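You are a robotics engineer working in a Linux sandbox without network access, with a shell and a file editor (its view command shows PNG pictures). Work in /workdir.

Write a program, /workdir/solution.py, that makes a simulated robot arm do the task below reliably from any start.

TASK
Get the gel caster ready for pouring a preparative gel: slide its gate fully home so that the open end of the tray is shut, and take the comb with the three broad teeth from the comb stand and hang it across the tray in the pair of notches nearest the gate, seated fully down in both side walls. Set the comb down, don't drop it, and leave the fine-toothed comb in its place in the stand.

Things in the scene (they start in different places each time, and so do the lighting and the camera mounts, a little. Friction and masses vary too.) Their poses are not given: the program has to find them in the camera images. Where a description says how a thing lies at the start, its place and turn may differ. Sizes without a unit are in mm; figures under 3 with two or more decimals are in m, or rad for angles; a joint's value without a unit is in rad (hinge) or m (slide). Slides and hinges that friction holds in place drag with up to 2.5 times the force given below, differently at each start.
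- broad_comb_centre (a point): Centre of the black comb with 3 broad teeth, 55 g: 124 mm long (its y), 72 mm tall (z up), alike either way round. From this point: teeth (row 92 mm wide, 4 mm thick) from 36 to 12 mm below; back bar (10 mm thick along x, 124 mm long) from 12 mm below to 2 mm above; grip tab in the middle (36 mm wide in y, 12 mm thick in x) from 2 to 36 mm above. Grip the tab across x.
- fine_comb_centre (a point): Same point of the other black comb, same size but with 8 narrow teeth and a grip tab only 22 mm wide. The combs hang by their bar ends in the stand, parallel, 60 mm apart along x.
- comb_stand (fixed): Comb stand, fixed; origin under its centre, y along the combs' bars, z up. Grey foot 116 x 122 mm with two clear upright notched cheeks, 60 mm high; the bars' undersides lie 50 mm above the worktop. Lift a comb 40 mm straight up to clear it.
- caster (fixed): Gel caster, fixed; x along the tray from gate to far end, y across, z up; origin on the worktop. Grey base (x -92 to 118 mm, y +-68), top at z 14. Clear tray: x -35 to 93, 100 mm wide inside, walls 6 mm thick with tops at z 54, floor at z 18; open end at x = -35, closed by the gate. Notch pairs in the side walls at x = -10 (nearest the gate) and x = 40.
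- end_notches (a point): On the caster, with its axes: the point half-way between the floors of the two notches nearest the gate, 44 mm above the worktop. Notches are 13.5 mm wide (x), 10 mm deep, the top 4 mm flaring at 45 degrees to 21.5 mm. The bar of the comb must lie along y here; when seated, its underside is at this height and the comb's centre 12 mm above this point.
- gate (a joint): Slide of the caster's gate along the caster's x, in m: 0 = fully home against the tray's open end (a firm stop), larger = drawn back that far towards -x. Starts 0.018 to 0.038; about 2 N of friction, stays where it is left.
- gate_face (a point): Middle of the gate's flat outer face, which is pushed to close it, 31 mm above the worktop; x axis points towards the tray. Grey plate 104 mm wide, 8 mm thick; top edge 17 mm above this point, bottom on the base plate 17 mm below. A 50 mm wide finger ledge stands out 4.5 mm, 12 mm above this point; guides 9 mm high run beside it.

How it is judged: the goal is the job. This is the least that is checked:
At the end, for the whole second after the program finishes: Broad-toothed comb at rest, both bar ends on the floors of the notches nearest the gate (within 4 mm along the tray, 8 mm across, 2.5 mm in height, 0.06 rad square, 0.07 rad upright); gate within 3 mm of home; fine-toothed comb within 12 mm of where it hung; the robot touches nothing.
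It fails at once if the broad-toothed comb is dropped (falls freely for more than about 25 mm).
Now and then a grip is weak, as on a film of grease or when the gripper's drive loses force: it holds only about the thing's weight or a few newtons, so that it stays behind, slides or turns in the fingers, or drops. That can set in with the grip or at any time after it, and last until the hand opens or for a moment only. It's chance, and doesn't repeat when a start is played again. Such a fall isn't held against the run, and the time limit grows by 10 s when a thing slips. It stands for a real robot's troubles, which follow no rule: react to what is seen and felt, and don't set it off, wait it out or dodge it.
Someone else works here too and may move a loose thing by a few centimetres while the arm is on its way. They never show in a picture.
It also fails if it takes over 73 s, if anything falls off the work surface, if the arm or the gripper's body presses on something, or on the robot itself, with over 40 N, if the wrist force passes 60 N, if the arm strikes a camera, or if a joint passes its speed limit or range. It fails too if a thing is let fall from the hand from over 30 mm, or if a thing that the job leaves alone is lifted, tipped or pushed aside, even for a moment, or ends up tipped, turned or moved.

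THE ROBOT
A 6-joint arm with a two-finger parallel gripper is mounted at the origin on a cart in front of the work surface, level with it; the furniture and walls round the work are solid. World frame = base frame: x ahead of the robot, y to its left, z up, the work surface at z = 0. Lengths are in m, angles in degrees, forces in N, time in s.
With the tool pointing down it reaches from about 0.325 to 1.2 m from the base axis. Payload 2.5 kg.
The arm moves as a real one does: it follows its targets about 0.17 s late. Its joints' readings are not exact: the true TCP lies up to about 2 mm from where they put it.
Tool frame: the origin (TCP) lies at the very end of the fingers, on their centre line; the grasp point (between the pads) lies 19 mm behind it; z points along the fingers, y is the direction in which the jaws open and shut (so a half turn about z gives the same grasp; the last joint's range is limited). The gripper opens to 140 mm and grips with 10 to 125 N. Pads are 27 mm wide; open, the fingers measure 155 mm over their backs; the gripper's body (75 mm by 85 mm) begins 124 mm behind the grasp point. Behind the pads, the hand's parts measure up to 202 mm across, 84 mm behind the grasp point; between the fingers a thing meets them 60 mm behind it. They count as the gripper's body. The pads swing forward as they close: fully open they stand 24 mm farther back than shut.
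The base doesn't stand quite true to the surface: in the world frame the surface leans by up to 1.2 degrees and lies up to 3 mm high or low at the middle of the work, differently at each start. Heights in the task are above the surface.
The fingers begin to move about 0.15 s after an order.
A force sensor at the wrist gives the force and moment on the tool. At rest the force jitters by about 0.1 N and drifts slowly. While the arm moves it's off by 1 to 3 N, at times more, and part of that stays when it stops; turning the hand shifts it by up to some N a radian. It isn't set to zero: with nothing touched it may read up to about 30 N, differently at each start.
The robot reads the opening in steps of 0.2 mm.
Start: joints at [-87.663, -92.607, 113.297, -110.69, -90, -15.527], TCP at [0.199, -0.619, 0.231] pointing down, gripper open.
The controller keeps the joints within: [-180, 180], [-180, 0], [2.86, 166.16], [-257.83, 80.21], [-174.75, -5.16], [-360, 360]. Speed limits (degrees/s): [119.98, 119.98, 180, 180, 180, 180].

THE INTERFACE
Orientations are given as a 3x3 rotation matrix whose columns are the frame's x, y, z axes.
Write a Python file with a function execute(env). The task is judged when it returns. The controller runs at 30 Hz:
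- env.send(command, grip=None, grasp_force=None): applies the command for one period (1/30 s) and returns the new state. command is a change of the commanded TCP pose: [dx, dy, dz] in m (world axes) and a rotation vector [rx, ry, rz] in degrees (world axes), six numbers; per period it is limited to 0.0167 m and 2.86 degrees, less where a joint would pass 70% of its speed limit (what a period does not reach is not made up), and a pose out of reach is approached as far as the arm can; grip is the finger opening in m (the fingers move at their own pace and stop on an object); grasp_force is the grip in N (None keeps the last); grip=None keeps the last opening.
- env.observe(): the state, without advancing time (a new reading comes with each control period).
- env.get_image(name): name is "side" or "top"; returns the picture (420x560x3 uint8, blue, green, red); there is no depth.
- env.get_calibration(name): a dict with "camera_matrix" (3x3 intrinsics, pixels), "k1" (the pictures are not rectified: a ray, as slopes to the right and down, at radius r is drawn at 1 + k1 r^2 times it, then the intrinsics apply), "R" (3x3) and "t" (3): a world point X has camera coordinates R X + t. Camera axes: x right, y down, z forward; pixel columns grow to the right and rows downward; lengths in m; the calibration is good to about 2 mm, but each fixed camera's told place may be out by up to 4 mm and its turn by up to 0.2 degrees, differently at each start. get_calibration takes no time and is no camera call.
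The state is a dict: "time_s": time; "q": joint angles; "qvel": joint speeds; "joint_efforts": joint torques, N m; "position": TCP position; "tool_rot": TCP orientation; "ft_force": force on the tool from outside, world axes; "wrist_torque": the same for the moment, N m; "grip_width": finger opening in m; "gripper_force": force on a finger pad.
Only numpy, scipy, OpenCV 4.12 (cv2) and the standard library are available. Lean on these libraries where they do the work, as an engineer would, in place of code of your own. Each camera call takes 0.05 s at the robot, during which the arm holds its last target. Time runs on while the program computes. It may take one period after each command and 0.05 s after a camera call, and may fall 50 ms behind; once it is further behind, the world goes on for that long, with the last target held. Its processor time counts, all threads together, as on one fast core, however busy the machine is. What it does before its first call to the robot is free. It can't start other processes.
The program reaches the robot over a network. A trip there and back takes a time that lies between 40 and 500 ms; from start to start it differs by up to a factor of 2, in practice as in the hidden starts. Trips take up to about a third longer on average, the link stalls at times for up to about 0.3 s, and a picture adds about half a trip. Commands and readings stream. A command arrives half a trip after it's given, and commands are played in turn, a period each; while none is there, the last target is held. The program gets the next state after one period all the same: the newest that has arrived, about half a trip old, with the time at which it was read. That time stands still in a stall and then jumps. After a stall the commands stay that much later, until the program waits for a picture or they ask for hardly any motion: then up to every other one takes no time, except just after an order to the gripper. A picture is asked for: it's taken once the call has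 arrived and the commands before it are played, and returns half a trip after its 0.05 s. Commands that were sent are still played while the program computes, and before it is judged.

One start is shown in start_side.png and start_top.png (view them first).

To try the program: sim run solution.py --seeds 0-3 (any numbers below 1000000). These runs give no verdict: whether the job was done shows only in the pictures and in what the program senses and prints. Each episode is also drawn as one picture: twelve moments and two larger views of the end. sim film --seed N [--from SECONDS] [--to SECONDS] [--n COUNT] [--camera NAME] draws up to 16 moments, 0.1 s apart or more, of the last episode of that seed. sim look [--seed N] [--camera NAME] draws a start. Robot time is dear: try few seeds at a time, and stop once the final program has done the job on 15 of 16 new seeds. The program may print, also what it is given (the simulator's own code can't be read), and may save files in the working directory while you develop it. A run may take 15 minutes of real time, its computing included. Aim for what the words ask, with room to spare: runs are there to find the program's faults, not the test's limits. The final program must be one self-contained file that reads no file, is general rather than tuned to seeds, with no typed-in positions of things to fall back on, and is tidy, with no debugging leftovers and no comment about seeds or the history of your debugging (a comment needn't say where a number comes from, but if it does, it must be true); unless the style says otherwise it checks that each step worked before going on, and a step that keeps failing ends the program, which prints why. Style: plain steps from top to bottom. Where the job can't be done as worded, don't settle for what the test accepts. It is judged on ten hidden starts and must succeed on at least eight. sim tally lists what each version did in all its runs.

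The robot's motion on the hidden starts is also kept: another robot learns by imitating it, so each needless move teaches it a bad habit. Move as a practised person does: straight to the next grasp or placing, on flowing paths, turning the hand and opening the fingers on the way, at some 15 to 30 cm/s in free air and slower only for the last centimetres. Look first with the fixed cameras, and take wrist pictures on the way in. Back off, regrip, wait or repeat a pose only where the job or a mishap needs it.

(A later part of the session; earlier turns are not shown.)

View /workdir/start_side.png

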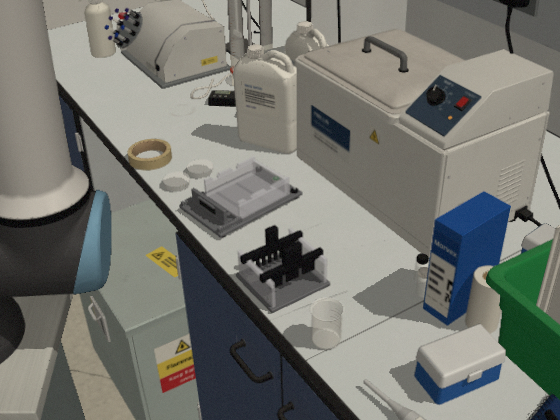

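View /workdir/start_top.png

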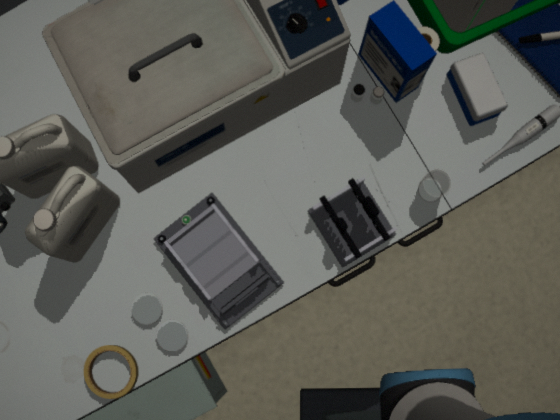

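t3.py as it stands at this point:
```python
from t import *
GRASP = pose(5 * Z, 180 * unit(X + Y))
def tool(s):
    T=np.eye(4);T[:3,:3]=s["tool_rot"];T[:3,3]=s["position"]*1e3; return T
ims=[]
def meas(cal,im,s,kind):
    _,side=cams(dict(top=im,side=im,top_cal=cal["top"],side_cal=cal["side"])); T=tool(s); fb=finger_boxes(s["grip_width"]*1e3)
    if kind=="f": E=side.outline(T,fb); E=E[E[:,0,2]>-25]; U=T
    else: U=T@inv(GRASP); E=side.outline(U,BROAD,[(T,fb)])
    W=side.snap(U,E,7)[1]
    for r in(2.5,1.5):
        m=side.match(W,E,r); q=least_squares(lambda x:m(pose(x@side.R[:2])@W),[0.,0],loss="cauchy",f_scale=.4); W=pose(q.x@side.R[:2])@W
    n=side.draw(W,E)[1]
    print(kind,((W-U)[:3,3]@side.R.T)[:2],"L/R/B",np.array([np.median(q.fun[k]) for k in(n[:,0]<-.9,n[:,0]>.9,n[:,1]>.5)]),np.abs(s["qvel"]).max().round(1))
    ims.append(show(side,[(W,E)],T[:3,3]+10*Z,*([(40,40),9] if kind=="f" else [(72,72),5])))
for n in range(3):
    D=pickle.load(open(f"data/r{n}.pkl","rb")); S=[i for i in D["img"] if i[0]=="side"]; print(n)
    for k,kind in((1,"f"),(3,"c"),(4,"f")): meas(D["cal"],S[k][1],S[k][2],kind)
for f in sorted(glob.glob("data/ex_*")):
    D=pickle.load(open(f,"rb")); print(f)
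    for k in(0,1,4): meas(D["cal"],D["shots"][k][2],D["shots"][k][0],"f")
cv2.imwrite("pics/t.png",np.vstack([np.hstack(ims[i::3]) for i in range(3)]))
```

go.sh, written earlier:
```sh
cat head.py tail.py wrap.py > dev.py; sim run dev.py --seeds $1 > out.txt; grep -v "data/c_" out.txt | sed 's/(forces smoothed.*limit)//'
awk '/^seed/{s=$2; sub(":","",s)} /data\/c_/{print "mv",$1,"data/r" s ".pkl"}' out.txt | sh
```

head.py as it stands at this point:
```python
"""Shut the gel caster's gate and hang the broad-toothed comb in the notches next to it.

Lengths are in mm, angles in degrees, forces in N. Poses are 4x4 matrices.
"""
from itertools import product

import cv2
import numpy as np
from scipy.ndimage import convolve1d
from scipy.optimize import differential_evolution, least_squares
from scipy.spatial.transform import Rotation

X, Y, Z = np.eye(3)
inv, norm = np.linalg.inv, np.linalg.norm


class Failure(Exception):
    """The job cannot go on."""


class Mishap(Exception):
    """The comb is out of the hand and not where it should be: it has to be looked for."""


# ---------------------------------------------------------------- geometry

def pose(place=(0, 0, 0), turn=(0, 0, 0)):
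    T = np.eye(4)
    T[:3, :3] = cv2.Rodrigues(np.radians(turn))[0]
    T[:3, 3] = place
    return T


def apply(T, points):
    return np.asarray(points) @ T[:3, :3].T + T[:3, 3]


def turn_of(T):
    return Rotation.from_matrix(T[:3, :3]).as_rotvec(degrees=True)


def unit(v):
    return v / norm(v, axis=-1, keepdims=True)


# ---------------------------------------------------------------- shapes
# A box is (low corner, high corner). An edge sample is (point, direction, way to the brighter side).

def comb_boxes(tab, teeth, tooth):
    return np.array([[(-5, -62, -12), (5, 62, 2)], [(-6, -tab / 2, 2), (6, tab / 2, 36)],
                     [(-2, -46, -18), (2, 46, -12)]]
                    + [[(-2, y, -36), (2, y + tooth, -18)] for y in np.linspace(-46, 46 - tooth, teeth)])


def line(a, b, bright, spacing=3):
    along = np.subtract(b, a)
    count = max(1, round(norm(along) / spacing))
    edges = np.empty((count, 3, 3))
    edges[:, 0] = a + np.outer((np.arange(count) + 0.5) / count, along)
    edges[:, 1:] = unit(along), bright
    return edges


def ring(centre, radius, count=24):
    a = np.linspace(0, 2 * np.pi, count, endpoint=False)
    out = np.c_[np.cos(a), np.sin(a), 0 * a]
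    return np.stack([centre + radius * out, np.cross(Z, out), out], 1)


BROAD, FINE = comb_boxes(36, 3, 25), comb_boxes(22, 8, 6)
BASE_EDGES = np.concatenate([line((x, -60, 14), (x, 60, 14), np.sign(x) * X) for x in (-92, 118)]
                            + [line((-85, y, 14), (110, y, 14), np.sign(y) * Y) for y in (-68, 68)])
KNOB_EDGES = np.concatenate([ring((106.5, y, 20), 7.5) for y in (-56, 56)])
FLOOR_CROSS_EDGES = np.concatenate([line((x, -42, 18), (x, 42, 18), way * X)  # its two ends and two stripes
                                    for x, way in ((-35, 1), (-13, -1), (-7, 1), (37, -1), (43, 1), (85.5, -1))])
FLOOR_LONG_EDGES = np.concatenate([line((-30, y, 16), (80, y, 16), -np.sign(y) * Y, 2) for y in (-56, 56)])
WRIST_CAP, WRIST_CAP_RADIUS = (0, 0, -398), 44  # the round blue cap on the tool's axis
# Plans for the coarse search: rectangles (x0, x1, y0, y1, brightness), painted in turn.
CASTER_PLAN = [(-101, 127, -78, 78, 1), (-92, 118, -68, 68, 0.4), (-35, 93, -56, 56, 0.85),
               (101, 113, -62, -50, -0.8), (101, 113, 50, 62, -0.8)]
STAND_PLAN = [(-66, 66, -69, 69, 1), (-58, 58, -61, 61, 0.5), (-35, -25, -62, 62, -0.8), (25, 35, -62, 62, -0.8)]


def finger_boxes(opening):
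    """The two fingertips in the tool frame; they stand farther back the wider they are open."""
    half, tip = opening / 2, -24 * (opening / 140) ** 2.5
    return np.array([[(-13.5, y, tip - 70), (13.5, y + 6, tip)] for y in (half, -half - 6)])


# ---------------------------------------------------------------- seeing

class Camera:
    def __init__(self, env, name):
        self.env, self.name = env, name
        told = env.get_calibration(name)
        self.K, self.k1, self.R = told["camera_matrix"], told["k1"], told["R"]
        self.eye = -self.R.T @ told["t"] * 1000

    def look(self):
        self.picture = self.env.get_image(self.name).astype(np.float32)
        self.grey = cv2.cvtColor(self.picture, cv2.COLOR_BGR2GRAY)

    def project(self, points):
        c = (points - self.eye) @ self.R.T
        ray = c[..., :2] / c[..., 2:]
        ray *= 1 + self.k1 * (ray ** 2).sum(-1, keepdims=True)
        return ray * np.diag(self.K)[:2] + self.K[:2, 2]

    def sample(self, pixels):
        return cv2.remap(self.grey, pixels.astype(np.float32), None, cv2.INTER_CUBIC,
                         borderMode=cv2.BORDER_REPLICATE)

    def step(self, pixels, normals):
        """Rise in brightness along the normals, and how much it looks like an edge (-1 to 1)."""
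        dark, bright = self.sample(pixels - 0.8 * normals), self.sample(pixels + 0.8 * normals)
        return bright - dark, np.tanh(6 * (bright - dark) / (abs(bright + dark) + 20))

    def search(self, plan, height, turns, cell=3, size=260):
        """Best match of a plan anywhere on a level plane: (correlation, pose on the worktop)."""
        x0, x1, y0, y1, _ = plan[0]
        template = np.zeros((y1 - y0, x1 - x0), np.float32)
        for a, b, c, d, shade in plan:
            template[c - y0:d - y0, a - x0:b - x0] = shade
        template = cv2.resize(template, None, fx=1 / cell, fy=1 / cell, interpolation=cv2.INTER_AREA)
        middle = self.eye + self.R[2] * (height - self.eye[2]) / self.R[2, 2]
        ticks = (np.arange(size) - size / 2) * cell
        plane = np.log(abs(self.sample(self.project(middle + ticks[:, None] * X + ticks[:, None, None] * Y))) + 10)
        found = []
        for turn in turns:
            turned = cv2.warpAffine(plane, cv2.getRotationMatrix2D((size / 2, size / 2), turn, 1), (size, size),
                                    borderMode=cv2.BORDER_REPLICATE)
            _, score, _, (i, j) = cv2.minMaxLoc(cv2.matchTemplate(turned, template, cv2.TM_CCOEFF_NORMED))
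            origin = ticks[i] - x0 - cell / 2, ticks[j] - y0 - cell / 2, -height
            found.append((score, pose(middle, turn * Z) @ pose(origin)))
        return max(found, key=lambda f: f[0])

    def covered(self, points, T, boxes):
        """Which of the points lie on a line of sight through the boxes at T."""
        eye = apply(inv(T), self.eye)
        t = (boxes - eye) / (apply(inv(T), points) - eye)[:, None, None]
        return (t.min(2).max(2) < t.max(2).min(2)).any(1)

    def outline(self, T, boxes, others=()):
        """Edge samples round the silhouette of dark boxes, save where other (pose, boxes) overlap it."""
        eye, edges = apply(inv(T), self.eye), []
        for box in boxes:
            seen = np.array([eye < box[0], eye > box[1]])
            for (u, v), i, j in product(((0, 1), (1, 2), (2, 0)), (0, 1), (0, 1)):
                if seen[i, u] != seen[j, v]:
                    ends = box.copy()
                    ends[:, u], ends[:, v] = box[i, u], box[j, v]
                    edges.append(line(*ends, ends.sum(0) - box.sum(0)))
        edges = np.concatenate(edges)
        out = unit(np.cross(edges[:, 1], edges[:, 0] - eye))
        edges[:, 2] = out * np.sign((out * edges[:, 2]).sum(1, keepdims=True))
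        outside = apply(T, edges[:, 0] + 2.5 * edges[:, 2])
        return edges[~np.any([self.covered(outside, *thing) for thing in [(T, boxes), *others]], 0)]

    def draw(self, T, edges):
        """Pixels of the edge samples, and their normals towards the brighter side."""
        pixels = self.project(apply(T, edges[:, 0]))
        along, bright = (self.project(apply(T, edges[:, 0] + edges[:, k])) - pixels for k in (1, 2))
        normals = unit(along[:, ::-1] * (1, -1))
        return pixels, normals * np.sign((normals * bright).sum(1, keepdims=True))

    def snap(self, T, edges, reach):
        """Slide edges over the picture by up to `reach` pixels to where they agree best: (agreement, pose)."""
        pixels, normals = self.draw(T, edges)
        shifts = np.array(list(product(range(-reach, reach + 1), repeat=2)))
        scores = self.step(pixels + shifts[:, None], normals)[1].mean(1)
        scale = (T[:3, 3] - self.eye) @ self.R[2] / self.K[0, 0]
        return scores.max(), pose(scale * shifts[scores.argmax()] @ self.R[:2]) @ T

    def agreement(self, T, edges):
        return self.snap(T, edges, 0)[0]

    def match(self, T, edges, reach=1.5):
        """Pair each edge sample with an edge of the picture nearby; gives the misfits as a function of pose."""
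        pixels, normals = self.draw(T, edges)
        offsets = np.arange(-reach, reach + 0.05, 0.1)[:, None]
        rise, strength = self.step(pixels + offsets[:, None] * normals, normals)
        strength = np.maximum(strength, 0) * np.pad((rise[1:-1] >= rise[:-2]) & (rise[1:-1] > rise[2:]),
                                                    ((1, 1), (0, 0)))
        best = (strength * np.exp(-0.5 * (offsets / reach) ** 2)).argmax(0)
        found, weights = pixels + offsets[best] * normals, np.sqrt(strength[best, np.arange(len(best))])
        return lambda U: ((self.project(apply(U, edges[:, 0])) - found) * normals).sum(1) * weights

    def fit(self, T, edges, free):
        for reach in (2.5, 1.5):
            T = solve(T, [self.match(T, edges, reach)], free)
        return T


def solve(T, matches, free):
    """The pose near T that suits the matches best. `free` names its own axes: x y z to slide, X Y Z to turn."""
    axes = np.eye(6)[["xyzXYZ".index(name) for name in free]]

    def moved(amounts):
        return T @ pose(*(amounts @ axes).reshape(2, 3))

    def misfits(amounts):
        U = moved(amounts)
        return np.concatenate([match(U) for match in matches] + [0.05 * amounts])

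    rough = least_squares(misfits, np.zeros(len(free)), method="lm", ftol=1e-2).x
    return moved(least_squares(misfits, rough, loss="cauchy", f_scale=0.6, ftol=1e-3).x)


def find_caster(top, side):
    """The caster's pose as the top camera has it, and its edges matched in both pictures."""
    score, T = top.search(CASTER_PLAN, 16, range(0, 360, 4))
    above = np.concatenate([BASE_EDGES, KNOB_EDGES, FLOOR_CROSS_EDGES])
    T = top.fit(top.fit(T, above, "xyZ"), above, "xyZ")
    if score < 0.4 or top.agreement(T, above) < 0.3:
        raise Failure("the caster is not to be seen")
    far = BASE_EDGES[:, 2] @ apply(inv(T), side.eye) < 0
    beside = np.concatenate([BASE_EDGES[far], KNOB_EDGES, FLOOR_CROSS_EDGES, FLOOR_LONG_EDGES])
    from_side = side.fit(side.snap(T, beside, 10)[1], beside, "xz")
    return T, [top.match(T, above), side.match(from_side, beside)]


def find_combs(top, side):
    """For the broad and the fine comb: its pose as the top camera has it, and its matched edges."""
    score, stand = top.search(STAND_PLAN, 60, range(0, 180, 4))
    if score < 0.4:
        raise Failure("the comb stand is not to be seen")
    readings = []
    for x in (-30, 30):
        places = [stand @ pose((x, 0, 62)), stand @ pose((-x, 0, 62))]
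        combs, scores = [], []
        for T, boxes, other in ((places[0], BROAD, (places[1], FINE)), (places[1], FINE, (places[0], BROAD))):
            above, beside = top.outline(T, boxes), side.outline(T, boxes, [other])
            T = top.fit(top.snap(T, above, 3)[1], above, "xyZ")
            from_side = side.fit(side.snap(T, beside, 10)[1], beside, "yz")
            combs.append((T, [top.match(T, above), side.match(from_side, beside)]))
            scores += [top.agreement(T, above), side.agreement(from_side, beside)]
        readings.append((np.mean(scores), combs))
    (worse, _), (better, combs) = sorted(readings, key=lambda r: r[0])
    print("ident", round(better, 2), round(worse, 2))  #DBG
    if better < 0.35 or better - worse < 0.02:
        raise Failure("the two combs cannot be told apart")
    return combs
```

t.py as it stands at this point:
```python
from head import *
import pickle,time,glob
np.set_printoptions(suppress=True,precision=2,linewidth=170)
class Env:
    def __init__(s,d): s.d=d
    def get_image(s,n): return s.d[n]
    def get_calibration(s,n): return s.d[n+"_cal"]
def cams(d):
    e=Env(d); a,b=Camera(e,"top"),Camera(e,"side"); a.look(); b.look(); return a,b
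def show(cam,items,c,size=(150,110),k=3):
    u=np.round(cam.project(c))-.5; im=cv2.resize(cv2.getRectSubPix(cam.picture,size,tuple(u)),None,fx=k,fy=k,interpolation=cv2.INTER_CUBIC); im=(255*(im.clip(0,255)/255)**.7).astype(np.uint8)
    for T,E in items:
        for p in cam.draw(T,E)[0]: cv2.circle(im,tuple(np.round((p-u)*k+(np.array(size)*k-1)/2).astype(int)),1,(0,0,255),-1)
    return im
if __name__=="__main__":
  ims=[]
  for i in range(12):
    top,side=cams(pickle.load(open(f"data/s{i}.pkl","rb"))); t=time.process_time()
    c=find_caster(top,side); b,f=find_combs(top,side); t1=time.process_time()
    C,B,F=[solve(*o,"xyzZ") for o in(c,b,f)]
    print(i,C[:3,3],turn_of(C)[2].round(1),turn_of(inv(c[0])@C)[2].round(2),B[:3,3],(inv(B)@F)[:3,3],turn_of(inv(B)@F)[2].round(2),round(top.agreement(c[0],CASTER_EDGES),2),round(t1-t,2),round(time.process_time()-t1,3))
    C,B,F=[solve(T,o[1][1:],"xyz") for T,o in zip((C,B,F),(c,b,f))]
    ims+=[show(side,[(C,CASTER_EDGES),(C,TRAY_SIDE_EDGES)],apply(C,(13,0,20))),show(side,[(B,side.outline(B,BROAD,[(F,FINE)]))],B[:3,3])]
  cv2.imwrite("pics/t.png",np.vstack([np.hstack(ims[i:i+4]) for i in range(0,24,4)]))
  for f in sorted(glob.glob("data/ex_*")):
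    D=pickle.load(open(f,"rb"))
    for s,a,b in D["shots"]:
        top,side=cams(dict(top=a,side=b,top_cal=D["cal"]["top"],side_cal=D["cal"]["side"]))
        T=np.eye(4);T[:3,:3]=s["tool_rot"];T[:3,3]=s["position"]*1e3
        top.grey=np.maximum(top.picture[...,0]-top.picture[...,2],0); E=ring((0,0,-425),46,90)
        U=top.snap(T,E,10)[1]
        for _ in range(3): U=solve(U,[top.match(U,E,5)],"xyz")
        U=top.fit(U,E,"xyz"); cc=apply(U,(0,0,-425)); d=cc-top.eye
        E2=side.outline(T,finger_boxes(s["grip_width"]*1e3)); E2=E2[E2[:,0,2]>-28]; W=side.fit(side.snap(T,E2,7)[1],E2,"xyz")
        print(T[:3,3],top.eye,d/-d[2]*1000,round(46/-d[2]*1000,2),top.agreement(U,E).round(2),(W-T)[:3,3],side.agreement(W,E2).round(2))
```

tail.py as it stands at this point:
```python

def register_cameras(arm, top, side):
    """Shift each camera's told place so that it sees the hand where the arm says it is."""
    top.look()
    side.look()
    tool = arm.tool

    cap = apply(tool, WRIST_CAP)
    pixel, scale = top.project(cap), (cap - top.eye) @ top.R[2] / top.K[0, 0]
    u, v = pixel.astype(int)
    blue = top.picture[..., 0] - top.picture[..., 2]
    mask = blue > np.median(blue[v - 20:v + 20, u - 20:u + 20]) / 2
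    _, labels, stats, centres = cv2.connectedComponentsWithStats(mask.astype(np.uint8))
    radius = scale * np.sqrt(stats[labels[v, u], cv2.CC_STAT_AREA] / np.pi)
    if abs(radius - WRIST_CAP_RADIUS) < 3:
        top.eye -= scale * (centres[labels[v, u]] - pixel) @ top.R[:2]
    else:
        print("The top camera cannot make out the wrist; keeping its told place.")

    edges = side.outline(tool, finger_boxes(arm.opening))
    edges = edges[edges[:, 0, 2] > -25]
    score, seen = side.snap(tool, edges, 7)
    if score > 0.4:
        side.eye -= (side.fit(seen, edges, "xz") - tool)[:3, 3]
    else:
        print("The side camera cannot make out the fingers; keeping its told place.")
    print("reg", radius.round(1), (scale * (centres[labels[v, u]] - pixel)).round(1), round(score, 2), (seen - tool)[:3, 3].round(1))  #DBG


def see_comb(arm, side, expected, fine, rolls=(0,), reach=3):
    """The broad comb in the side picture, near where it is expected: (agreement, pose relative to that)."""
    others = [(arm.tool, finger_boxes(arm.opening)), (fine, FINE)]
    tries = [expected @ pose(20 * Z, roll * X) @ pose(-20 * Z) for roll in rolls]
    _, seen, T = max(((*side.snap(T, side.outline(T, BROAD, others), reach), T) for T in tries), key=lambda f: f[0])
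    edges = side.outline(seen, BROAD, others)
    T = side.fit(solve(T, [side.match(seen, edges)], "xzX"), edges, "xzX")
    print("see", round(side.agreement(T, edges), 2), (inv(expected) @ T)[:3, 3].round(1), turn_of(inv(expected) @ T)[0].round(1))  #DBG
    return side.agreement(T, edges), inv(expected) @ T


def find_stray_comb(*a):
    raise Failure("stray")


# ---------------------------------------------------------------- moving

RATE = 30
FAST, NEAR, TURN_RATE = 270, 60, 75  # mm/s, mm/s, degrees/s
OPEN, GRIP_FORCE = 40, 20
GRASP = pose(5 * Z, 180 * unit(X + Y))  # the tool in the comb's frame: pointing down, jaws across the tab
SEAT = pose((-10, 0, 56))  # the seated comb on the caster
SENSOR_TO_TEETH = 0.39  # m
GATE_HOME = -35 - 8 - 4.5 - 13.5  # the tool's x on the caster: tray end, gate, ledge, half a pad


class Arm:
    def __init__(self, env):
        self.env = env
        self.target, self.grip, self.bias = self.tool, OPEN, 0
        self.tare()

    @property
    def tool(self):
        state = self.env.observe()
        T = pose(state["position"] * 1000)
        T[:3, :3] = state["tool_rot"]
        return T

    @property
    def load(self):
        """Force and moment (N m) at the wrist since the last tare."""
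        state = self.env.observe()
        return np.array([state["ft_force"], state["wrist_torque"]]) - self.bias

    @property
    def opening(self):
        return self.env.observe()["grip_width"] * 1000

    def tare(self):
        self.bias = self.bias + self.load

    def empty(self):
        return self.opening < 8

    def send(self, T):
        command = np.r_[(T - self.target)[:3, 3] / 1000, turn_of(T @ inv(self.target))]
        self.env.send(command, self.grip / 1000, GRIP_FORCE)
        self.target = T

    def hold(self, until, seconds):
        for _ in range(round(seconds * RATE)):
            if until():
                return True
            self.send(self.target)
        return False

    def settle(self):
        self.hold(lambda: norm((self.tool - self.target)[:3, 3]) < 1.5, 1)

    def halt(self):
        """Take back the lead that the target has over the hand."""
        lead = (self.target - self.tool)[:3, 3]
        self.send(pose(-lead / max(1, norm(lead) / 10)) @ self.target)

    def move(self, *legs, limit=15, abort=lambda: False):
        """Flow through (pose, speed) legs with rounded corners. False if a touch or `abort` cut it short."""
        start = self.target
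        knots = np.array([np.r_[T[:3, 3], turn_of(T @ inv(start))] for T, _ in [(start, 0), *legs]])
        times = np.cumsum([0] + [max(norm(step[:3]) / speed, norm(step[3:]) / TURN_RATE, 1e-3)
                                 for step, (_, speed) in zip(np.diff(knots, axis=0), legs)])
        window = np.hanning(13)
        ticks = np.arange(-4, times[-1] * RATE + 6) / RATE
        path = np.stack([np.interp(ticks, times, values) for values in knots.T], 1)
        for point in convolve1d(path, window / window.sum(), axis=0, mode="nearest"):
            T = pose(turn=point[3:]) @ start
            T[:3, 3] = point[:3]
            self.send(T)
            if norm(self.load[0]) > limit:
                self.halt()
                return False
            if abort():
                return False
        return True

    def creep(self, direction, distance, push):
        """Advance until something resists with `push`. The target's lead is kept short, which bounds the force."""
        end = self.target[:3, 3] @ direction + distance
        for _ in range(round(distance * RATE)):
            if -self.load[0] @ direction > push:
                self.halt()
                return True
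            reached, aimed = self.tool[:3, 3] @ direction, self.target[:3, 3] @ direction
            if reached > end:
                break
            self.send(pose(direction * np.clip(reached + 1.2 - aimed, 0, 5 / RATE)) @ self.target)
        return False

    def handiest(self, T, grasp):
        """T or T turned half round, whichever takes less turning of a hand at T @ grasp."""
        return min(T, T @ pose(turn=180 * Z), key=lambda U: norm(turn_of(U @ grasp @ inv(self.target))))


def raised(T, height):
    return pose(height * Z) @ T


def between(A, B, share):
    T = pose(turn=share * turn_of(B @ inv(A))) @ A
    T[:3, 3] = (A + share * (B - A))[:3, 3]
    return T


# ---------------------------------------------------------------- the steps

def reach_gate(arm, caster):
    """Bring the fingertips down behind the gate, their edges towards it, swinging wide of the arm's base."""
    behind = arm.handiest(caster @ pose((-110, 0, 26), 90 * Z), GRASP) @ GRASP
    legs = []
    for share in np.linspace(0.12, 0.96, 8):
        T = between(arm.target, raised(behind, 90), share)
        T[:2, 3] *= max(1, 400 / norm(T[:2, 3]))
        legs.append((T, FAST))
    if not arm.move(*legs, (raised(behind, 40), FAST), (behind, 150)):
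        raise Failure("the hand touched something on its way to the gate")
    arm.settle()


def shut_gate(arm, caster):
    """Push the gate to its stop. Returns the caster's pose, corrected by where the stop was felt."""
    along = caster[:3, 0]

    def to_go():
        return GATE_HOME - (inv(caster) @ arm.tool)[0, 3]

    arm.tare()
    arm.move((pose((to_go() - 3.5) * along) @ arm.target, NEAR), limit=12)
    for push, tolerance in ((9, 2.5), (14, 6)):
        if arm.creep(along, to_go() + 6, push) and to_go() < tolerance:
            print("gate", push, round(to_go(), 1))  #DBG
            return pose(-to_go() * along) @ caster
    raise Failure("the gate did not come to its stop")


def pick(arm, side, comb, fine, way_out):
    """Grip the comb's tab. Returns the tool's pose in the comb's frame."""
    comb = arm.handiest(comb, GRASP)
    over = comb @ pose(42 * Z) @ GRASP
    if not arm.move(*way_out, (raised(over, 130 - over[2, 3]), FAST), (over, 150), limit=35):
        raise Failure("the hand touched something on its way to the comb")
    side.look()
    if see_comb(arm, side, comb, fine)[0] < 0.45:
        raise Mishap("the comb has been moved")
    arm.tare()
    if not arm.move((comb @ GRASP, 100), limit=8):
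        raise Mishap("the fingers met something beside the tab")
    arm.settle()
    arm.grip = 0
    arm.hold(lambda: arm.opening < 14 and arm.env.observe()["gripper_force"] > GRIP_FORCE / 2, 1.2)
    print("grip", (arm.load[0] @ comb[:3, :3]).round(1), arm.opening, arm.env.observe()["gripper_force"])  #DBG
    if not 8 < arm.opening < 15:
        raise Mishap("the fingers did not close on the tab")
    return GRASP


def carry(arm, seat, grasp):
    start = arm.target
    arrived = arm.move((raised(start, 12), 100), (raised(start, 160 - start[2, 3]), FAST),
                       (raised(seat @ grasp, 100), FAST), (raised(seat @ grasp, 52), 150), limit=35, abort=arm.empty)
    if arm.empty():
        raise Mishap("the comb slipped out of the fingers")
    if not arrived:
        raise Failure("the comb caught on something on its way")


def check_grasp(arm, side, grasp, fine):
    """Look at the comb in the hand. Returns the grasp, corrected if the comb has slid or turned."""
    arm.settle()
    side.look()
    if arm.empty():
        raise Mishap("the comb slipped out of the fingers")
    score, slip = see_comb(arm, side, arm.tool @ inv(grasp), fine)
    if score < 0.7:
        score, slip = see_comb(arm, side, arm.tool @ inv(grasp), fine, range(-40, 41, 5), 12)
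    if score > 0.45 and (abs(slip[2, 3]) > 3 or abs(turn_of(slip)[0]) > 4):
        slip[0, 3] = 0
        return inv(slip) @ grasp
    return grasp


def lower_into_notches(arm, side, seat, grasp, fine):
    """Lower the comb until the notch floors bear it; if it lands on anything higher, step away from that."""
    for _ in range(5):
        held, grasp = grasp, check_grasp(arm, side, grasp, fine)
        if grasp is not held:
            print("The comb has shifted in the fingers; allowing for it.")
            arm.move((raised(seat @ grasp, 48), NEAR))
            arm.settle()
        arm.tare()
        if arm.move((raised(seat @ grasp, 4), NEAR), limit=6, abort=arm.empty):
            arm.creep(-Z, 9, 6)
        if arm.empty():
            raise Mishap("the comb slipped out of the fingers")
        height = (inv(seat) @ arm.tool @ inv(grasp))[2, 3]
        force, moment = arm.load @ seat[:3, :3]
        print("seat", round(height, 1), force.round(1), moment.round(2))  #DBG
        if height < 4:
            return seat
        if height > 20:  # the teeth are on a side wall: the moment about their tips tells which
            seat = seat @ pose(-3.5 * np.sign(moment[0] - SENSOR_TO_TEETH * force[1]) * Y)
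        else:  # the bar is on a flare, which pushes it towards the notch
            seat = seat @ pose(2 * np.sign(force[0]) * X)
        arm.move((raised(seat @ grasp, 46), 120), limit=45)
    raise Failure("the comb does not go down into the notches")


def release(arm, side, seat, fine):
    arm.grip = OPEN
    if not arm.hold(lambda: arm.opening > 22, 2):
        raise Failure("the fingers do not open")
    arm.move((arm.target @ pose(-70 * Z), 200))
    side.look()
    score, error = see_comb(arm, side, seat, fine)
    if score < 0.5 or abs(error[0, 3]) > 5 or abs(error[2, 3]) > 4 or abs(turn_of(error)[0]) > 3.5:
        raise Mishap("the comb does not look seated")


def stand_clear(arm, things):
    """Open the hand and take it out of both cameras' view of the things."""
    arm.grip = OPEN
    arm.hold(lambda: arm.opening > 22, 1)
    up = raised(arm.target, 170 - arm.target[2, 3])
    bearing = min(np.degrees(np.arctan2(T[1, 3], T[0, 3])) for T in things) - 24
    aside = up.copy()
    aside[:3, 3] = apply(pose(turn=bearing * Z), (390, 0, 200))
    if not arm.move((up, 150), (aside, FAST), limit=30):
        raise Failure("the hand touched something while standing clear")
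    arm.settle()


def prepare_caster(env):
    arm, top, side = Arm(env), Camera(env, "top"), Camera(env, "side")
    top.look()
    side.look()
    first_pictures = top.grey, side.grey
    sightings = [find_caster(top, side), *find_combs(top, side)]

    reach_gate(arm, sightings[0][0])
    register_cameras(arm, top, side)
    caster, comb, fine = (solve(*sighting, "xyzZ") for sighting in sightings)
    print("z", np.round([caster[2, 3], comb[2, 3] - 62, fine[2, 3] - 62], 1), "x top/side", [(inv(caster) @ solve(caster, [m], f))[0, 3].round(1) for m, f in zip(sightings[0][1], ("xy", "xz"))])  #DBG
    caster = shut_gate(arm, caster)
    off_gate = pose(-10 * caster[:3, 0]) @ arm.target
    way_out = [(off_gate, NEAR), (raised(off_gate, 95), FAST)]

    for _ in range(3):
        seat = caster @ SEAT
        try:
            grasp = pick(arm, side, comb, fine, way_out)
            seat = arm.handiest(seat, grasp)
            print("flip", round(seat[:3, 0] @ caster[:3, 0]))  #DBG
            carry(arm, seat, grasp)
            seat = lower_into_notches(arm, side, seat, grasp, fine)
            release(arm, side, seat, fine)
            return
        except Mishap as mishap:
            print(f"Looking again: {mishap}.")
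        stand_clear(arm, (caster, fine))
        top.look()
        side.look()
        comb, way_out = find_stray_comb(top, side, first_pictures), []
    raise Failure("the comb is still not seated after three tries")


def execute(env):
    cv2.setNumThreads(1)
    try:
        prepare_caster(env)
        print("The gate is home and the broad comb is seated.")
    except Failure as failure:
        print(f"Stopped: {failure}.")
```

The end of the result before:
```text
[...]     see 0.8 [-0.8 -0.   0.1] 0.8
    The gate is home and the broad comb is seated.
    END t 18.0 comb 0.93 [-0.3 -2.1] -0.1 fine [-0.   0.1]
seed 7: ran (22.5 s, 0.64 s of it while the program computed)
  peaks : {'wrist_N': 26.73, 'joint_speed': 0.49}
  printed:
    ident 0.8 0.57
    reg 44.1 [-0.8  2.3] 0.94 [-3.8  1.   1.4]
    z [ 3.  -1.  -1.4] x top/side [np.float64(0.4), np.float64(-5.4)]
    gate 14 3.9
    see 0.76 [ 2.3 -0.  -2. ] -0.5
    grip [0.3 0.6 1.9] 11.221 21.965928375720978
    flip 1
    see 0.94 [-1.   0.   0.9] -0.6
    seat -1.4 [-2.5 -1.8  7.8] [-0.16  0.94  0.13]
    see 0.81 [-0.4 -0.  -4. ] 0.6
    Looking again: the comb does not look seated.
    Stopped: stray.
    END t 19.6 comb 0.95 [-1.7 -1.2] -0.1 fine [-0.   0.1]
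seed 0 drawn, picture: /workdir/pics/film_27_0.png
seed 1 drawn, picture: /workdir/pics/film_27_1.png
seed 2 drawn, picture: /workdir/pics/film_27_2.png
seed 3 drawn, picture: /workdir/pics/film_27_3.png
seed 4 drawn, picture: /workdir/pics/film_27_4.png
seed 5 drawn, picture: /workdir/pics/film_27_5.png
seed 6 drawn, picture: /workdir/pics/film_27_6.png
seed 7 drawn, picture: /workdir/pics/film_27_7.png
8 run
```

```bash
cd /workdir; cat head.py tail.py | grep -v '#DBG' > sol.py; cat > t4.py <<'E'
from t import show,Env,pickle
from sol import *
import sys
def tool(s):
    T=np.eye(4);T[:3,:3]=s["tool_rot"];T[:3,3]=s["position"]*1e3; return T
class A:
    def __init__(s,st): s.tool=tool(st); s.opening=st["grip_width"]*1e3
ims=[]
for n in map(int,sys.argv[1:]):
    D=pickle.load(open(f"data/r{n}.pkl","rb")); I=D["img"]; d=dict(top=I[0][1],side=I[1][1],top_cal=D["cal"]["top"],side_cal=D["cal"]["side"]); e=Env(d)
    top,side=Camera(e,"top"),Camera(e,"side"); top.look(); side.look(); S=[find_caster(top,side),*find_combs(top,side)]
    d["top"]=D["end"][0]; top.look(); St=S[0][0]@SEAT; E=top.outline(St,BROAD); B=top.fit(top.snap(St,E,3)[1],E,"xyZ")
    W=np.concatenate([line((-35,y,54),(93,y,54),Y,6) for y in(-56,-50,50,56)])
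    ims.append(show(top,[(B,E),(S[0][0],np.concatenate([BASE_EDGES,KNOB_EDGES,W]))],apply(St,(20,0,0)),(120,140),4))
    d["top"],d["side"]=I[2][1],I[3][1]; register_cameras(A(I[3][2]),top,side)
    C,Bc,F=(solve(*s,"xyzZ") for s in S)
    dx=[(solve(T,s[1][1:],"xz" if k==0 else "yz")-solve(T,s[1][:1],"xy"))[:3,3]@unit(np.cross(T[:3,3]-side.eye,Z)) for k,(T,s) in enumerate(zip((C,Bc,F),S))]
    print(n,C[:3,3],turn_of(C)[2].round(),I[3][2]["q"][0].round(),"side-top",np.array(dx),"end",(inv(St)@B)[:2,3])
cv2.imwrite("pics/t.png",np.vstack([np.hstack(ims[i:i+4]) for i in(0,4)]))
E
python3 t4.py 0 1 2 3 4 5 6 7
```

View /workdir/pics/t.png

```text
0 [564.35 136.1    0.97] 24.0 -10.0 side-top [-2.25 -2.73 -1.75] end [-1.37 -4.45]
1 [484.47 277.81  -2.9 ] 39.0 5.0 side-top [-1.9  -1.81 -2.32] end [ 0.45 -1.78]
2 [539.39 223.33   0.02] 25.0 1.0 side-top [-3.21 -0.32  0.98] end [-0.47  0.32]
3 [455.75 332.58  -2.74] 34.0 14.0 side-top [-3.42 -0.49 -2.16] end [-0.79 -3.07]
4 [575.84 134.61   2.87] 25.0 -10.0 side-top [-1.37  3.5  -4.47] end [-0.38 -3.51]
5 [484.51 332.07   2.11] 28.0 15.0 side-top [-2.8  -1.12 -1.11] end [-0.43 -3.07]
6 [575.71 135.49   0.46] 30.0 -11.0 side-top [-3.25 -0.87 -0.97] end [-0.26 -2.11]
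7 [521.46 262.85   3.05] 27.0 5.0 side-top [-5.19 -4.32 -4.22] end [-1.67 -1.18]
```

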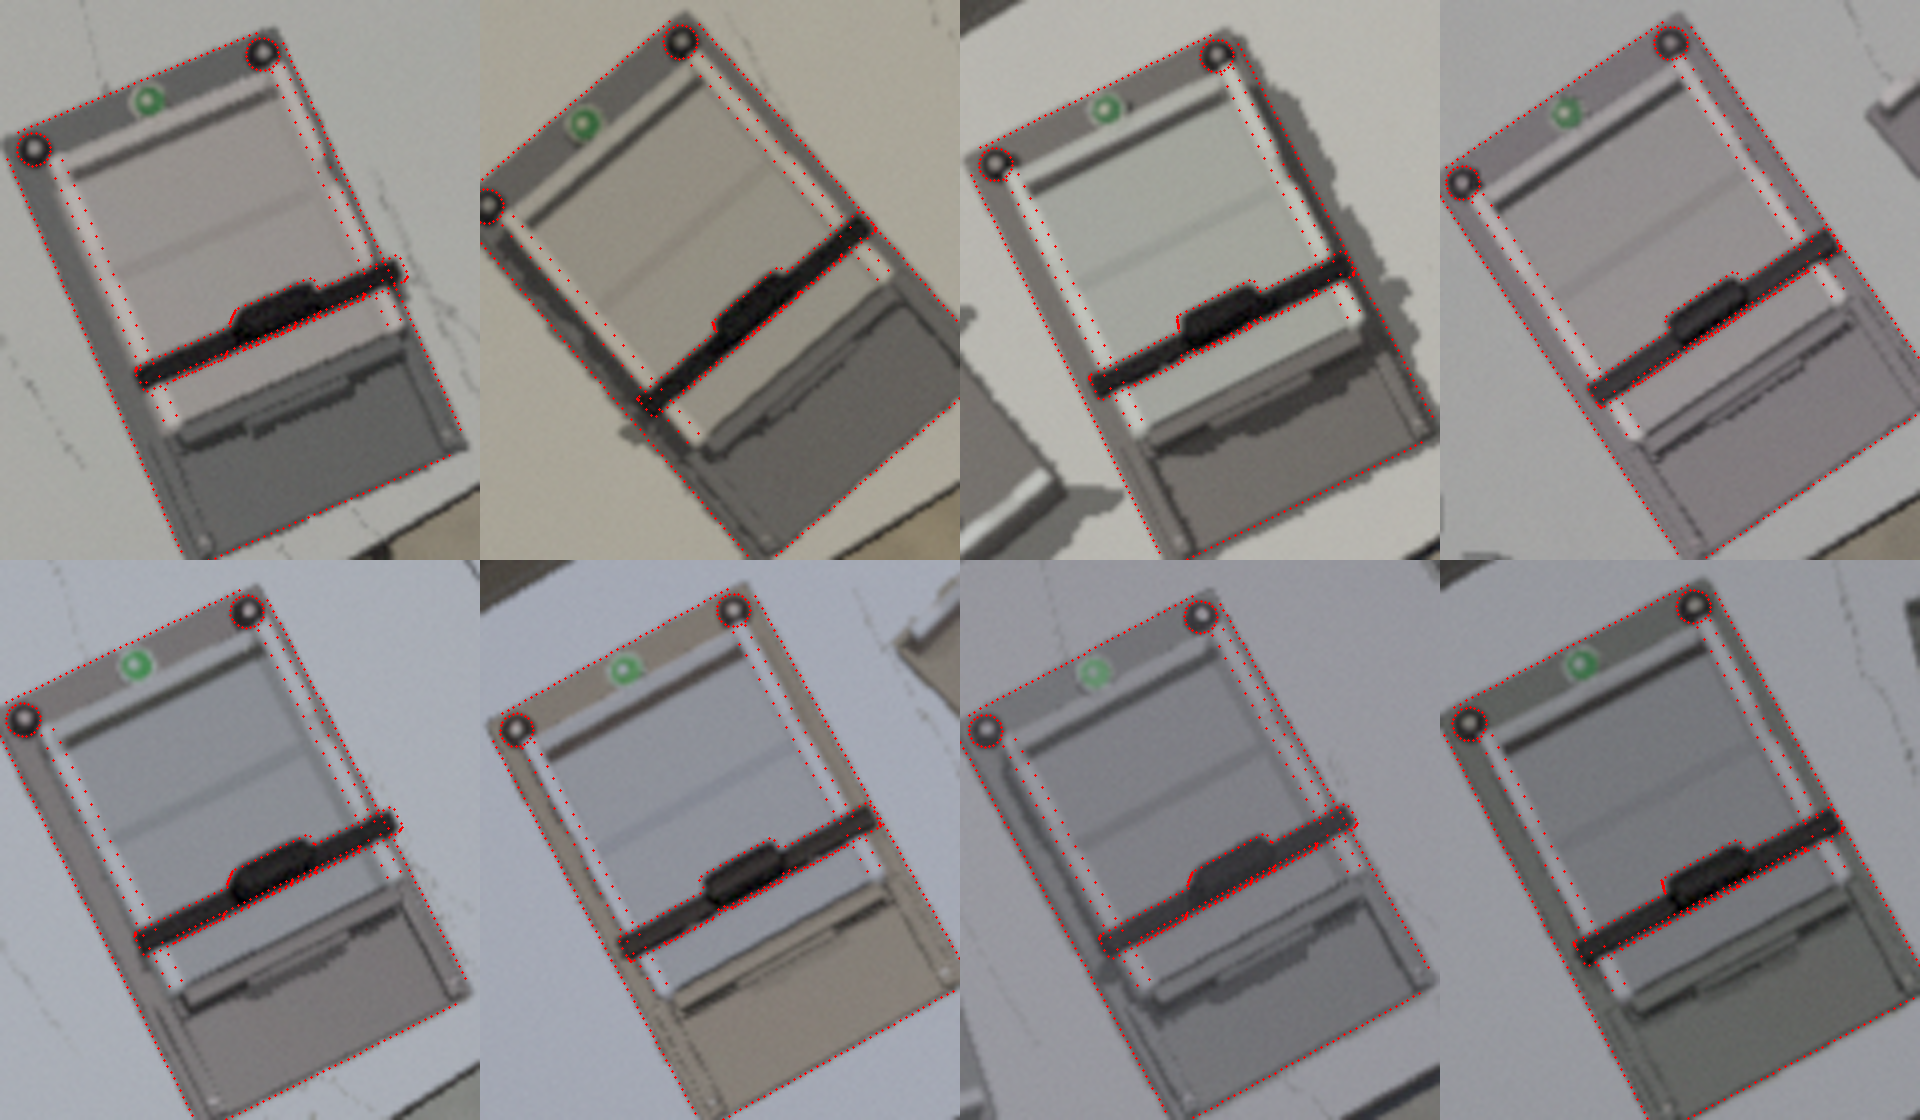

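```bash
cd /workdir; python3 - <<'E'
s=open("head.py").read()
s=s.replace('''                    edges.append(line(*ends, ends.sum(0) - box.sum(0)))''','''                    edges.append(line(*ends, ends.sum(0) - box.sum(0), 2.5 / np.hypot(sight[u], sight[v])))''')
s=s.replace('''        eye, edges = apply(inv(T), self.eye), []
''','''        eye = apply(inv(T), self.eye)
        sight, edges = unit(eye), []
''')
s=s.replace('''        found, weights = pixels + offsets[best] * normals, np.sqrt(strength[best, np.arange(len(best))])
''','''        found = pixels + (offsets[best] + 0.35) * normals  # bright areas bleed a little into dark ones
        weights = np.sqrt(strength[best, np.arange(len(best))])
''').replace("y + 6, tip)] for y in (half, -half - 6)","y + 7.5, tip)] for y in (half, -half - 7.5)")
open("head.py","w").write(s)
E
cat head.py tail.py | grep -v '#DBG' > sol.py; python3 t4.py 0 1 2 3 4 5 6 7; python3 t3.py | head -12
cat > t5.py <<'E'
from t import *
parts=dict(bx1=line((118,-60,14),(118,60,14),X),by1=line((-85,68,14),(110,68,14),Y),f0=line((-35,-42,18),(-35,42,18),X),f1=line((85.5,-42,18),(85.5,42,18),-X),
 s0=line((37,-20,18),(37,42,18),-X),s1=line((43,-20,18),(43,42,18),X),near=line((-30,-56,16),(80,-56,16),Y),far=line((-30,56,16),(80,56,16),-Y))
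print(list(parts))
for i in range(12):
    top,side=cams(pickle.load(open(f"data/s{i}.pkl","rb"))); T,m=find_caster(top,side); U=solve(T,m[1:],"xz"); r=[]
    for E in parts.values():
        p,n=side.draw(U,E); o=np.arange(-2.5,2.5,.1); r.append(o[side.step(p+o[:,None,None]*n,n)[0].mean(1).argmax()]+.35)
    print(i,np.array(r))
E
python3 t5.py
```

```text
0 [563.93 136.3    2.32] 24.0 -10.0 side-top [-2.09 -1.   -1.42] end [-1.55 -3.48]
1 [484.7  276.81  -0.63] 40.0 5.0 side-top [-2.   -1.8  -1.59] end [ 0.29 -0.03]
2 [538.96 223.38   1.29] 25.0 1.0 side-top [-3.18  1.18  1.65] end [-0.87  0.39]
3 [455.33 332.69  -1.87] 34.0 14.0 side-top [-2.44  0.15 -1.31] end [-0.9  -2.52]
4 [575.55 134.73   3.54] 25.0 -10.0 side-top [-0.81 -1.37 -1.47] end [-0.51 -2.49]
5 [484.12 331.97   2.98] 28.0 15.0 side-top [-2.07 -0.22 -0.42] end [-0.51 -2.96]
6 [575.12 136.23   0.45] 30.0 -11.0 side-top [-2.49  5.21 -0.05] end [-0.53 -2.78]
7 [520.78 262.85   3.28] 27.0 5.0 side-top [-4.76 -3.05 -3.49] end [-1.85 -1.72]
0
f [-1.68 -1.65] L/R/B [-0.01 -0.04 -0.  ] 0.2
c [-1.4 -1.2] L/R/B [0.22 0.28 0.06] 0.3
f [-1.72  1.01] L/R/B [0.05 0.15 0.03] 3.0
1
f [2.17 0.93] L/R/B [-0.04  0.14  0.02] 0.1
c [ 1.45 -0.05] L/R/B [0.15 0.15 0.05] 0.4
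f [2.43 3.74] L/R/B [ 0.16  0.14 -0.03] 5.3
2
f [ 0.58 -3.73] L/R/B [0.03 0.02 0.01] 0.1
c [-2.34 -3.04] L/R/B [0.16 0.14 0.05] 0.3
f [0.13 0.1 ] L/R/B [ 0.24  0.31 -0.01] 4.0
['bx1', 'by1', 'f0', 'f1', 's0', 's1', 'near', 'far']
0 [ 0.05  0.05  0.85  0.45  1.25 -0.15 -0.75 -0.35]
1 [ 0.35  0.05  0.35  0.65  1.65 -0.65 -0.25 -0.35]
2 [ 0.25  0.05  0.35  0.45  1.45 -0.45 -0.85 -0.35]
3 [ 0.35 -0.05  0.25  0.35  1.55 -0.55  0.75  0.25]
4 [ 0.05 -0.45  0.95  0.55  1.35 -0.05  0.15 -0.15]
5 [-0.65  0.35  0.45  0.35  1.35 -0.45  0.05 -0.05]
6 [-0.35 -0.55  1.45  0.05  1.05  0.45  0.25 -0.05]
7 [-0.25  0.15  0.55  0.15  1.55 -0.05  0.25  0.15]
8 [ 0.05 -0.05  0.75  0.25  1.75 -0.25 -0.15 -0.25]
9 [ 0.15 -0.05  1.45  0.65  1.15 -0.05  0.65  0.25]
10 [-0.05 -0.35  1.35  0.35  1.25  0.15  0.25 -0.15]
11 [ 0.45  0.05  0.15  0.25  1.45 -0.05 -0.25 -0.25]
```

```bash
cd /workdir; python3 - <<'E'
s=open("head.py").read()
s=s.replace("WRIST_CAP, WRIST_CAP_RADIUS = (0, 0, -398), 44  # the round blue cap on the tool's axis","# The wrist's round blue cap, as measured in pictures: its middle lies this far from the TCP (world axes)\n# when the hand points down over the work.\nWRIST_CAP, WRIST_CAP_RADIUS = (-2, 1.2, 398), 44")
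s=s.replace('''        self.eye = -self.R.T @ told["t"] * 1000
''','''        self.eye = -self.R.T @ told["t"] * 1000
        self.look()
        self.first_grey = self.grey
''')
open("head.py","w").write(s)
s=open("tail.py").read()
s=s.replace("cap = apply(tool, WRIST_CAP)","cap = tool[:3, 3] + WRIST_CAP")
s=s.replace("GATE_HOME = -35 - 8 - 4.5 - 13.5  # the tool's x on the caster: tray end, gate, ledge, half a pad","GATE_HOME = -35 - 8 - 4.5 - 14.2  # the tool's x on the caster: tray end, gate, ledge, half a finger")
s=s.replace('''def find_stray_comb(*a):
    raise Failure("stray")
''','''def search_comb(cameras, hung, region):
    """The pose that puts most of the broad comb on what has turned black since the start, or on where it hung."""
    points = np.array([(0, y, z) for low, high in BROAD
                       for y in np.arange(low[1] + 2, high[1], 8) for z in np.arange(low[2] + 3, high[2], 7)])
    maps = []
    for camera in cameras:
        u, v = camera.project(apply(hung, points)).round().astype(int).T
        black = np.median(camera.first_grey[v, u])
        now, before = (np.clip((black + 24 - grey) / 16, 0, 1) for grey in (camera.grey, camera.first_grey))
        for pixel in zip(u, v):
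            cv2.circle(before, pixel, 4, 0, -1)
        maps.append(cv2.GaussianBlur(now * (1 - 0.7 * cv2.dilate(before, None)), (0, 0), 2))

    def cost(x):
        turns = Rotation.from_euler("ZYX", x[3:].T, degrees=True).as_matrix()
        world = points @ turns.transpose(0, 2, 1) + x[:3].T[:, None]
        return -np.prod([0.1 + cv2.remap(dark, camera.project(world).astype(np.float32), None,
                                         cv2.INTER_LINEAR).mean(1) for camera, dark in zip(cameras, maps)], 0)

    bounds = [*region, (0, 110), (-90, 90), (-110, 110), (-180, 180)]
    x = differential_evolution(cost, bounds, strategy="randtobest1bin", popsize=30, maxiter=80, polish=False,
                               vectorized=True, updating="deferred").x
    return pose(x[:3], Rotation.from_euler("ZYX", x[3:], degrees=True).as_rotvec(degrees=True))


def find_comb_again(cameras, hung, fine, seat):
    """The broad comb's pose after a mishap: back in the stand, in the notches, or anywhere round them."""
    ends = np.array([hung[:2, 3], seat[:2, 3]])
    region = list(zip(ends.min(0) - 120, ends.max(0) + 120))

    def refined(T):
        for reach in (5, 3, 1.5):
            outlines = [(camera, camera.outline(T, BROAD, [(fine, FINE)])) for camera in cameras]
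            T = solve(T, [camera.match(T, edges, reach) for camera, edges in outlines], "xyzXYZ")
        print("again", [camera.agreement(T, edges).round(2) for camera, edges in outlines], T[:3, 3].round(), T[2, :3].round(2))  #DBG
        return min(camera.agreement(T, edges) for camera, edges in outlines), T

    score, T = max(refined(hung), refined(seat), key=lambda f: f[0])
    for _ in range(5):
        if score < 0.68:
            score, T = max((score, T), refined(search_comb(cameras, hung, region)), key=lambda f: f[0])
    if score < 0.5:
        raise Failure("the broad comb is not to be seen")
    return T
''')
s=s.replace('''    top.look()
    side.look()
    first_pictures = top.grey, side.grey
''','')
s=s.replace("find_stray_comb(top, side, first_pictures)","find_comb_again((top, side), hung, fine, seat)")
s=s.replace("Returns the caster's pose, corrected by where the stop was felt.","Returns how far the stop lay from where the cameras put it.").replace("return pose(-to_go() * along) @ caster","return -to_go() * along")
s=s.replace('''    caster = shut_gate(arm, caster)
''','''    correction = shut_gate(arm, caster)
    caster[:3, 3] += correction
    top.eye += correction
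    hung, fine = (solve(*sighting, "xyzZ") for sighting in comb_sightings)
''').replace('''    caster, comb, fine = (solve(*sighting, "xyzZ") for sighting in sightings)
''','''    caster = solve(*caster_sighting, "xyzZ")
''').replace("    sightings = [find_caster(top, side), *find_combs(top, side)]","    caster_sighting, comb_sightings = find_caster(top, side), find_combs(top, side)").replace("reach_gate(arm, sightings[0][0])","reach_gate(arm, caster_sighting[0])").replace("    way_out = [(off","    comb, way_out = hung, [(off")
s="".join(l for l in s.splitlines(True) if 'print("z"' not in l and 'print("flip"' not in l)
s=s.replace('''    comb = arm.handiest(comb, GRASP)
''','''    if comb[2, 2] < np.cos(np.radians(40)):
        raise Failure("the comb has fallen over, so its tab cannot be gripped")
    comb = arm.handiest(comb, GRASP)
''')
s=s.replace("abs(slip[2, 3]) > 3 or","abs(slip[2, 3]) > 4 or").replace("arm.creep(-Z, 9, 6)","arm.creep(-Z, 11, 6)")
s=s.replace('''    for _ in range(5):
        held,''','''    last_height = np.inf
    for _ in range(5):
        held,''').replace('''        if height < 4:
            return seat
''','''        if height < 3.5 or (height < 6 and abs(height - last_height) < 0.6):  # a flare would not be level
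            return
        last_height = height
''').replace("seat = lower_into_notches(","lower_into_notches(").replace("release(arm, side, seat, fine)\n            return","release(arm, side, grasp, fine)\n            return")
s=s.replace('''def release(arm, side, seat, fine):
''','''def release(arm, side, grasp, fine):
    """Let go, draw the hand back and see that the comb stays as it was set down."""
    seat = arm.tool @ inv(grasp)
''').replace("abs(error[2, 3]) > 4 or abs(turn_of(error)[0]) > 3.5","abs(error[2, 3]) > 8 or abs(turn_of(error)[0]) > 3.5")
open("tail.py","w").write(s)
E
sh go.sh 12-21
```

```text
seed 12: ran (23.38 s, 0.68 s of it while the program computed)
  peaks : {'wrist_N': 21.38, 'joint_speed': 0.51}
  printed:
    ident 0.88 0.68
    reg 44.2 [-1.4  1.1] 0.95 [-5.8  1.2  1.5]
    gate 9 1.4
    see 0.85 [-0.4 -0.   0.4] -0.6
    grip [-0.3  0.8  1.4] 11.221 22.263351380825043
    see 0.98 [-1.1  0.   1.9] -1.1
    seat -1.2 [-3.2  0.6  9.7] [ 0.21  1.22 -0.01]
    see 0.89 [-0.4  0.   1.3] -1.2
    The gate is home and the broad comb is seated.
    END t 17.8 comb 0.98 [-0.3  1.2] -0.1 fine [-0.  0.]
seed 13: ran (24.82 s, 0.75 s of it while the program computed)
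  peaks : {'wrist_N': 17.77, 'joint_speed': 0.48}
  printed:
    ident 0.73 0.54
    reg 44.6 [-0.3 -0.2] 0.97 [-3.8  2.3  3.4]
    gate 9 0.5
    see 0.82 [-0.4 -0.   0.4] 0.5
    grip [ 0.3 -0.1  1.2] 11.221 21.875003278255463
    see 0.99 [ 0.  -0.   0.7] 0.0
    seat -1.9 [-2.  -1.   7.8] [-0.04  0.64  0.08]
    see 0.91 [ 0.2 -0.   0.6] 0.7
    The gate is home and the broad comb is seated.
    END t 19.2 comb 0.95 [-0.2 -0.2] -0.6 fine [0. 0.]
seed 14: ran (24.38 s, 0.67 s of it while the program computed)
  peaks : {'wrist_N': 19.37, 'joint_speed': 0.35}
  printed:
    ident 0.88 0.75
    reg 44.3 [-3.8  2.9] 0.9 [-1.9 -0.  -0.1]
    gate 9 0.7
    see 0.83 [-0.4 -0.   0.5] 0.2
    grip [ 0.2 -0.2  1.8] 11.221 21.387417018413544
    see 0.99 [-0.4  0.   0.5] 0.1
    seat -7.2 [0.2 0.1 1.3] [-0.   -0.15 -0.01]
    see 0.89 [-1.1 -0.   5. ] 0.5
    The gate is home and the broad comb is seated.
    END t 18.9 comb 0.98 [-0.5 -0.6] 0.0 fine [-0.  -0.1]
seed 15: ran (22.16 s, 0.61 s of it while the program computed)
  peaks : {'wrist_N': 17.24, 'joint_speed': 0.51}
  printed:
    ident 0.8 0.63
    reg 42.6 [-1.  -0.8] 0.99 [-1.7  1.   1.4]
    gate 9 -0.2
    see 0.84 [ 0. -0. -0.] -0.2
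    grip [-0.   0.5  1. ] 11.221 23.362894356250763
    see 0.97 [-0.1  0.   1.4] -0.3
    seat -1.7 [ 2.7 -1.4 11.5] [-0.69 -1.02  0.02]
    see 0.87 [-0.4 -0.   0.6] -0.7
    The gate is home and the broad comb is seated.
    END t 17.3 comb 0.94 [0.3 0.1] -0.4 fine [-0.   0.1]
seed 16: ran (25.55 s, 0.64 s of it while the program computed)
  peaks : {'wrist_N': 16.39, 'joint_speed': 0.56}
  printed:
    ident 0.87 0.65
    reg 44.1 [2.6 2.4] 0.99 [0. 0. 0.]
    gate 9 -0.6
    see 0.82 [ 0.1 -0.   0. ] 0.3
    grip [0.4 2.2 4.1] 11.221 21.46130383014679
    see 0.98 [-0.8  0.   0.8] -0.1
    seat -0.8 [-1.3  0.7  8.8] [-0.08  0.61 -0.01]
    see 0.89 [-0.1 -0.  -0. ] -0.4
    The gate is home and the broad comb is seated.
    END t 19.6 comb 0.99 [0.3 0.5] -0.2 fine [-0.   0.3]
seed 17: ran (22.21 s, 0.55 s of it while the program computed)
  peaks : {'wrist_N': 17.92, 'joint_speed': 0.51}
  printed:
    ident 0.78 0.6
    reg 42.9 [-1.2  2.7] 0.99 [-3.5 -1.  -1.4]
    gate 9 -0.3
    see 0.83 [-0.1 -0.   0.2] -0.4
    grip [-0.   0.4  1.9] 11.221 22.280877828598022
    see 0.98 [ 0.2 -0.   2. ] -0.3
    seat -2.2 [ 2.2 -1.3  9.1] [-0.43 -0.73 -0.01]
    see 0.87 [-0.2 -0.   1.1] -0.7
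    The gate is home and the broad comb is seated.
    END t 17.3 comb 0.95 [-0.6  0.5] -0.3 fine [-0.1 -0.2]
seed 18: ran (23.33 s, 0.68 s of it while the program computed)
  peaks : {'wrist_N': 18.8, 'joint_speed': 0.37}
  printed:
    ident 0.89 0.65
    reg 43.9 [-3.  -0.3] 0.99 [-3.9  3.6  4.8]
    gate 9 1.0
    see 0.84 [-1.4 -0.   1.6] -0.6
    grip [-0.   0.2  1.1] 11.221 21.62300795316696
    see 0.99 [-0.5 -0.   2.4] -0.8
    seat -3.8 [ 1.7 -1.7  7.8] [-0.19 -0.56 -0.1 ]
    see 0.88 [-1.1 -0.   0.7] 0.0
    The gate is home and the broad comb is seated.
    END t 18.1 comb 0.97 [-0.5 -1.1] -0.2 fine [-0.1  0. ]
seed 19: ran (23.46 s, 0.64 s of it while the program computed)
  peaks : {'wrist_N': 20.65, 'joint_speed': 0.55}
  printed:
    ident 0.88 0.61
    reg 44.0 [-3.9 -0.5] 0.99 [-0.   1.   1.5]
    gate 9 1.1
    see 0.87 [-0.1 -0.  -0.2] -0.8
    grip [-0.2 -0.   0.2] 11.221 23.823765814304352
    see 0.98 [-1.   0.   2.3] -1.2
    seat -1.0 [-2.6 -1.3  7.8] [-0.08  0.88  0.12]
    see 0.89 [-0.2  0.   0.9] -0.2
    The gate is home and the broad comb is seated.
    END t 18.1 comb 0.95 [-0.1  1.7] 0.1 fine [-0. -0.]
seed 20: ran (21.85 s, 0.48 s of it while the program computed)
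  peaks : {'wrist_N': 19.53, 'joint_speed': 0.35}
  printed:
    ident 0.85 0.71
    reg 44.1 [6.2 2.3] 0.96 [-0.  -1.1 -1.5]
    gate 9 1.9
    see 0.83 [-0.7 -0.   1.1] 0.5
    grip [-0.4  0.3  2.4] 11.221 22.72048383951187
    see 0.97 [-0.5  0.   0.9] 0.5
    seat -0.2 [ 1.  -2.   7.8] [-0.28 -0.39 -0.07]
    see 0.88 [-1.   0.  -0.4] 1.3
    The gate is home and the broad comb is seated.
    END t 16.7 comb 0.98 [-0.4 -1.2] -0.1 fine [0.1 0.2]
seed 21: ran (21.31 s, 0.55 s of it while the program computed)
  peaks : {'wrist_N': 13.65, 'joint_speed': 0.36}
  printed:
    ident 0.8 0.61
    reg 43.3 [-1.5 -3.3] 0.99 [-5.1 -0.   0.2]
    gate 9 0.0
    see 0.82 [-0.8 -0.   0.8] 1.1
    grip [-8.2 -0.5 -0.9] 11.45 10.642335042357445
    see 0.96 [-1.6 -0.   4.3] 1.0
    The comb has shifted in the fingers; allowing for it.
    seat 3.4 [-2.3  1.2 10.4] [ 0.46  1.   -0.02]
    see 0.87 [-0.2 -0.   3.2] 1.1
    The gate is home and the broad comb is seated.
    END t 16.4 comb 0.95 [0.2 2.6] -0.3 fine [0.  0.1]
seed 12 drawn, picture: /workdir/pics/film_37_12.png
seed 13 drawn, picture: /workdir/pics/film_37_13.png
seed 14 drawn, picture: /workdir/pics/film_37_14.png
seed 15 drawn, picture: /workdir/pics/film_37_15.png
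seed 16 drawn, picture: /workdir/pics/film_37_16.png
seed 17 drawn, picture: /workdir/pics/film_37_17.png
seed 18 drawn, picture: /workdir/pics/film_37_18.png
seed 19 drawn, picture: /workdir/pics/film_37_19.png
seed 20 drawn, picture: /workdir/pics/film_37_20.png
seed 21 drawn, picture: /workdir/pics/film_37_21.png
10 run
```

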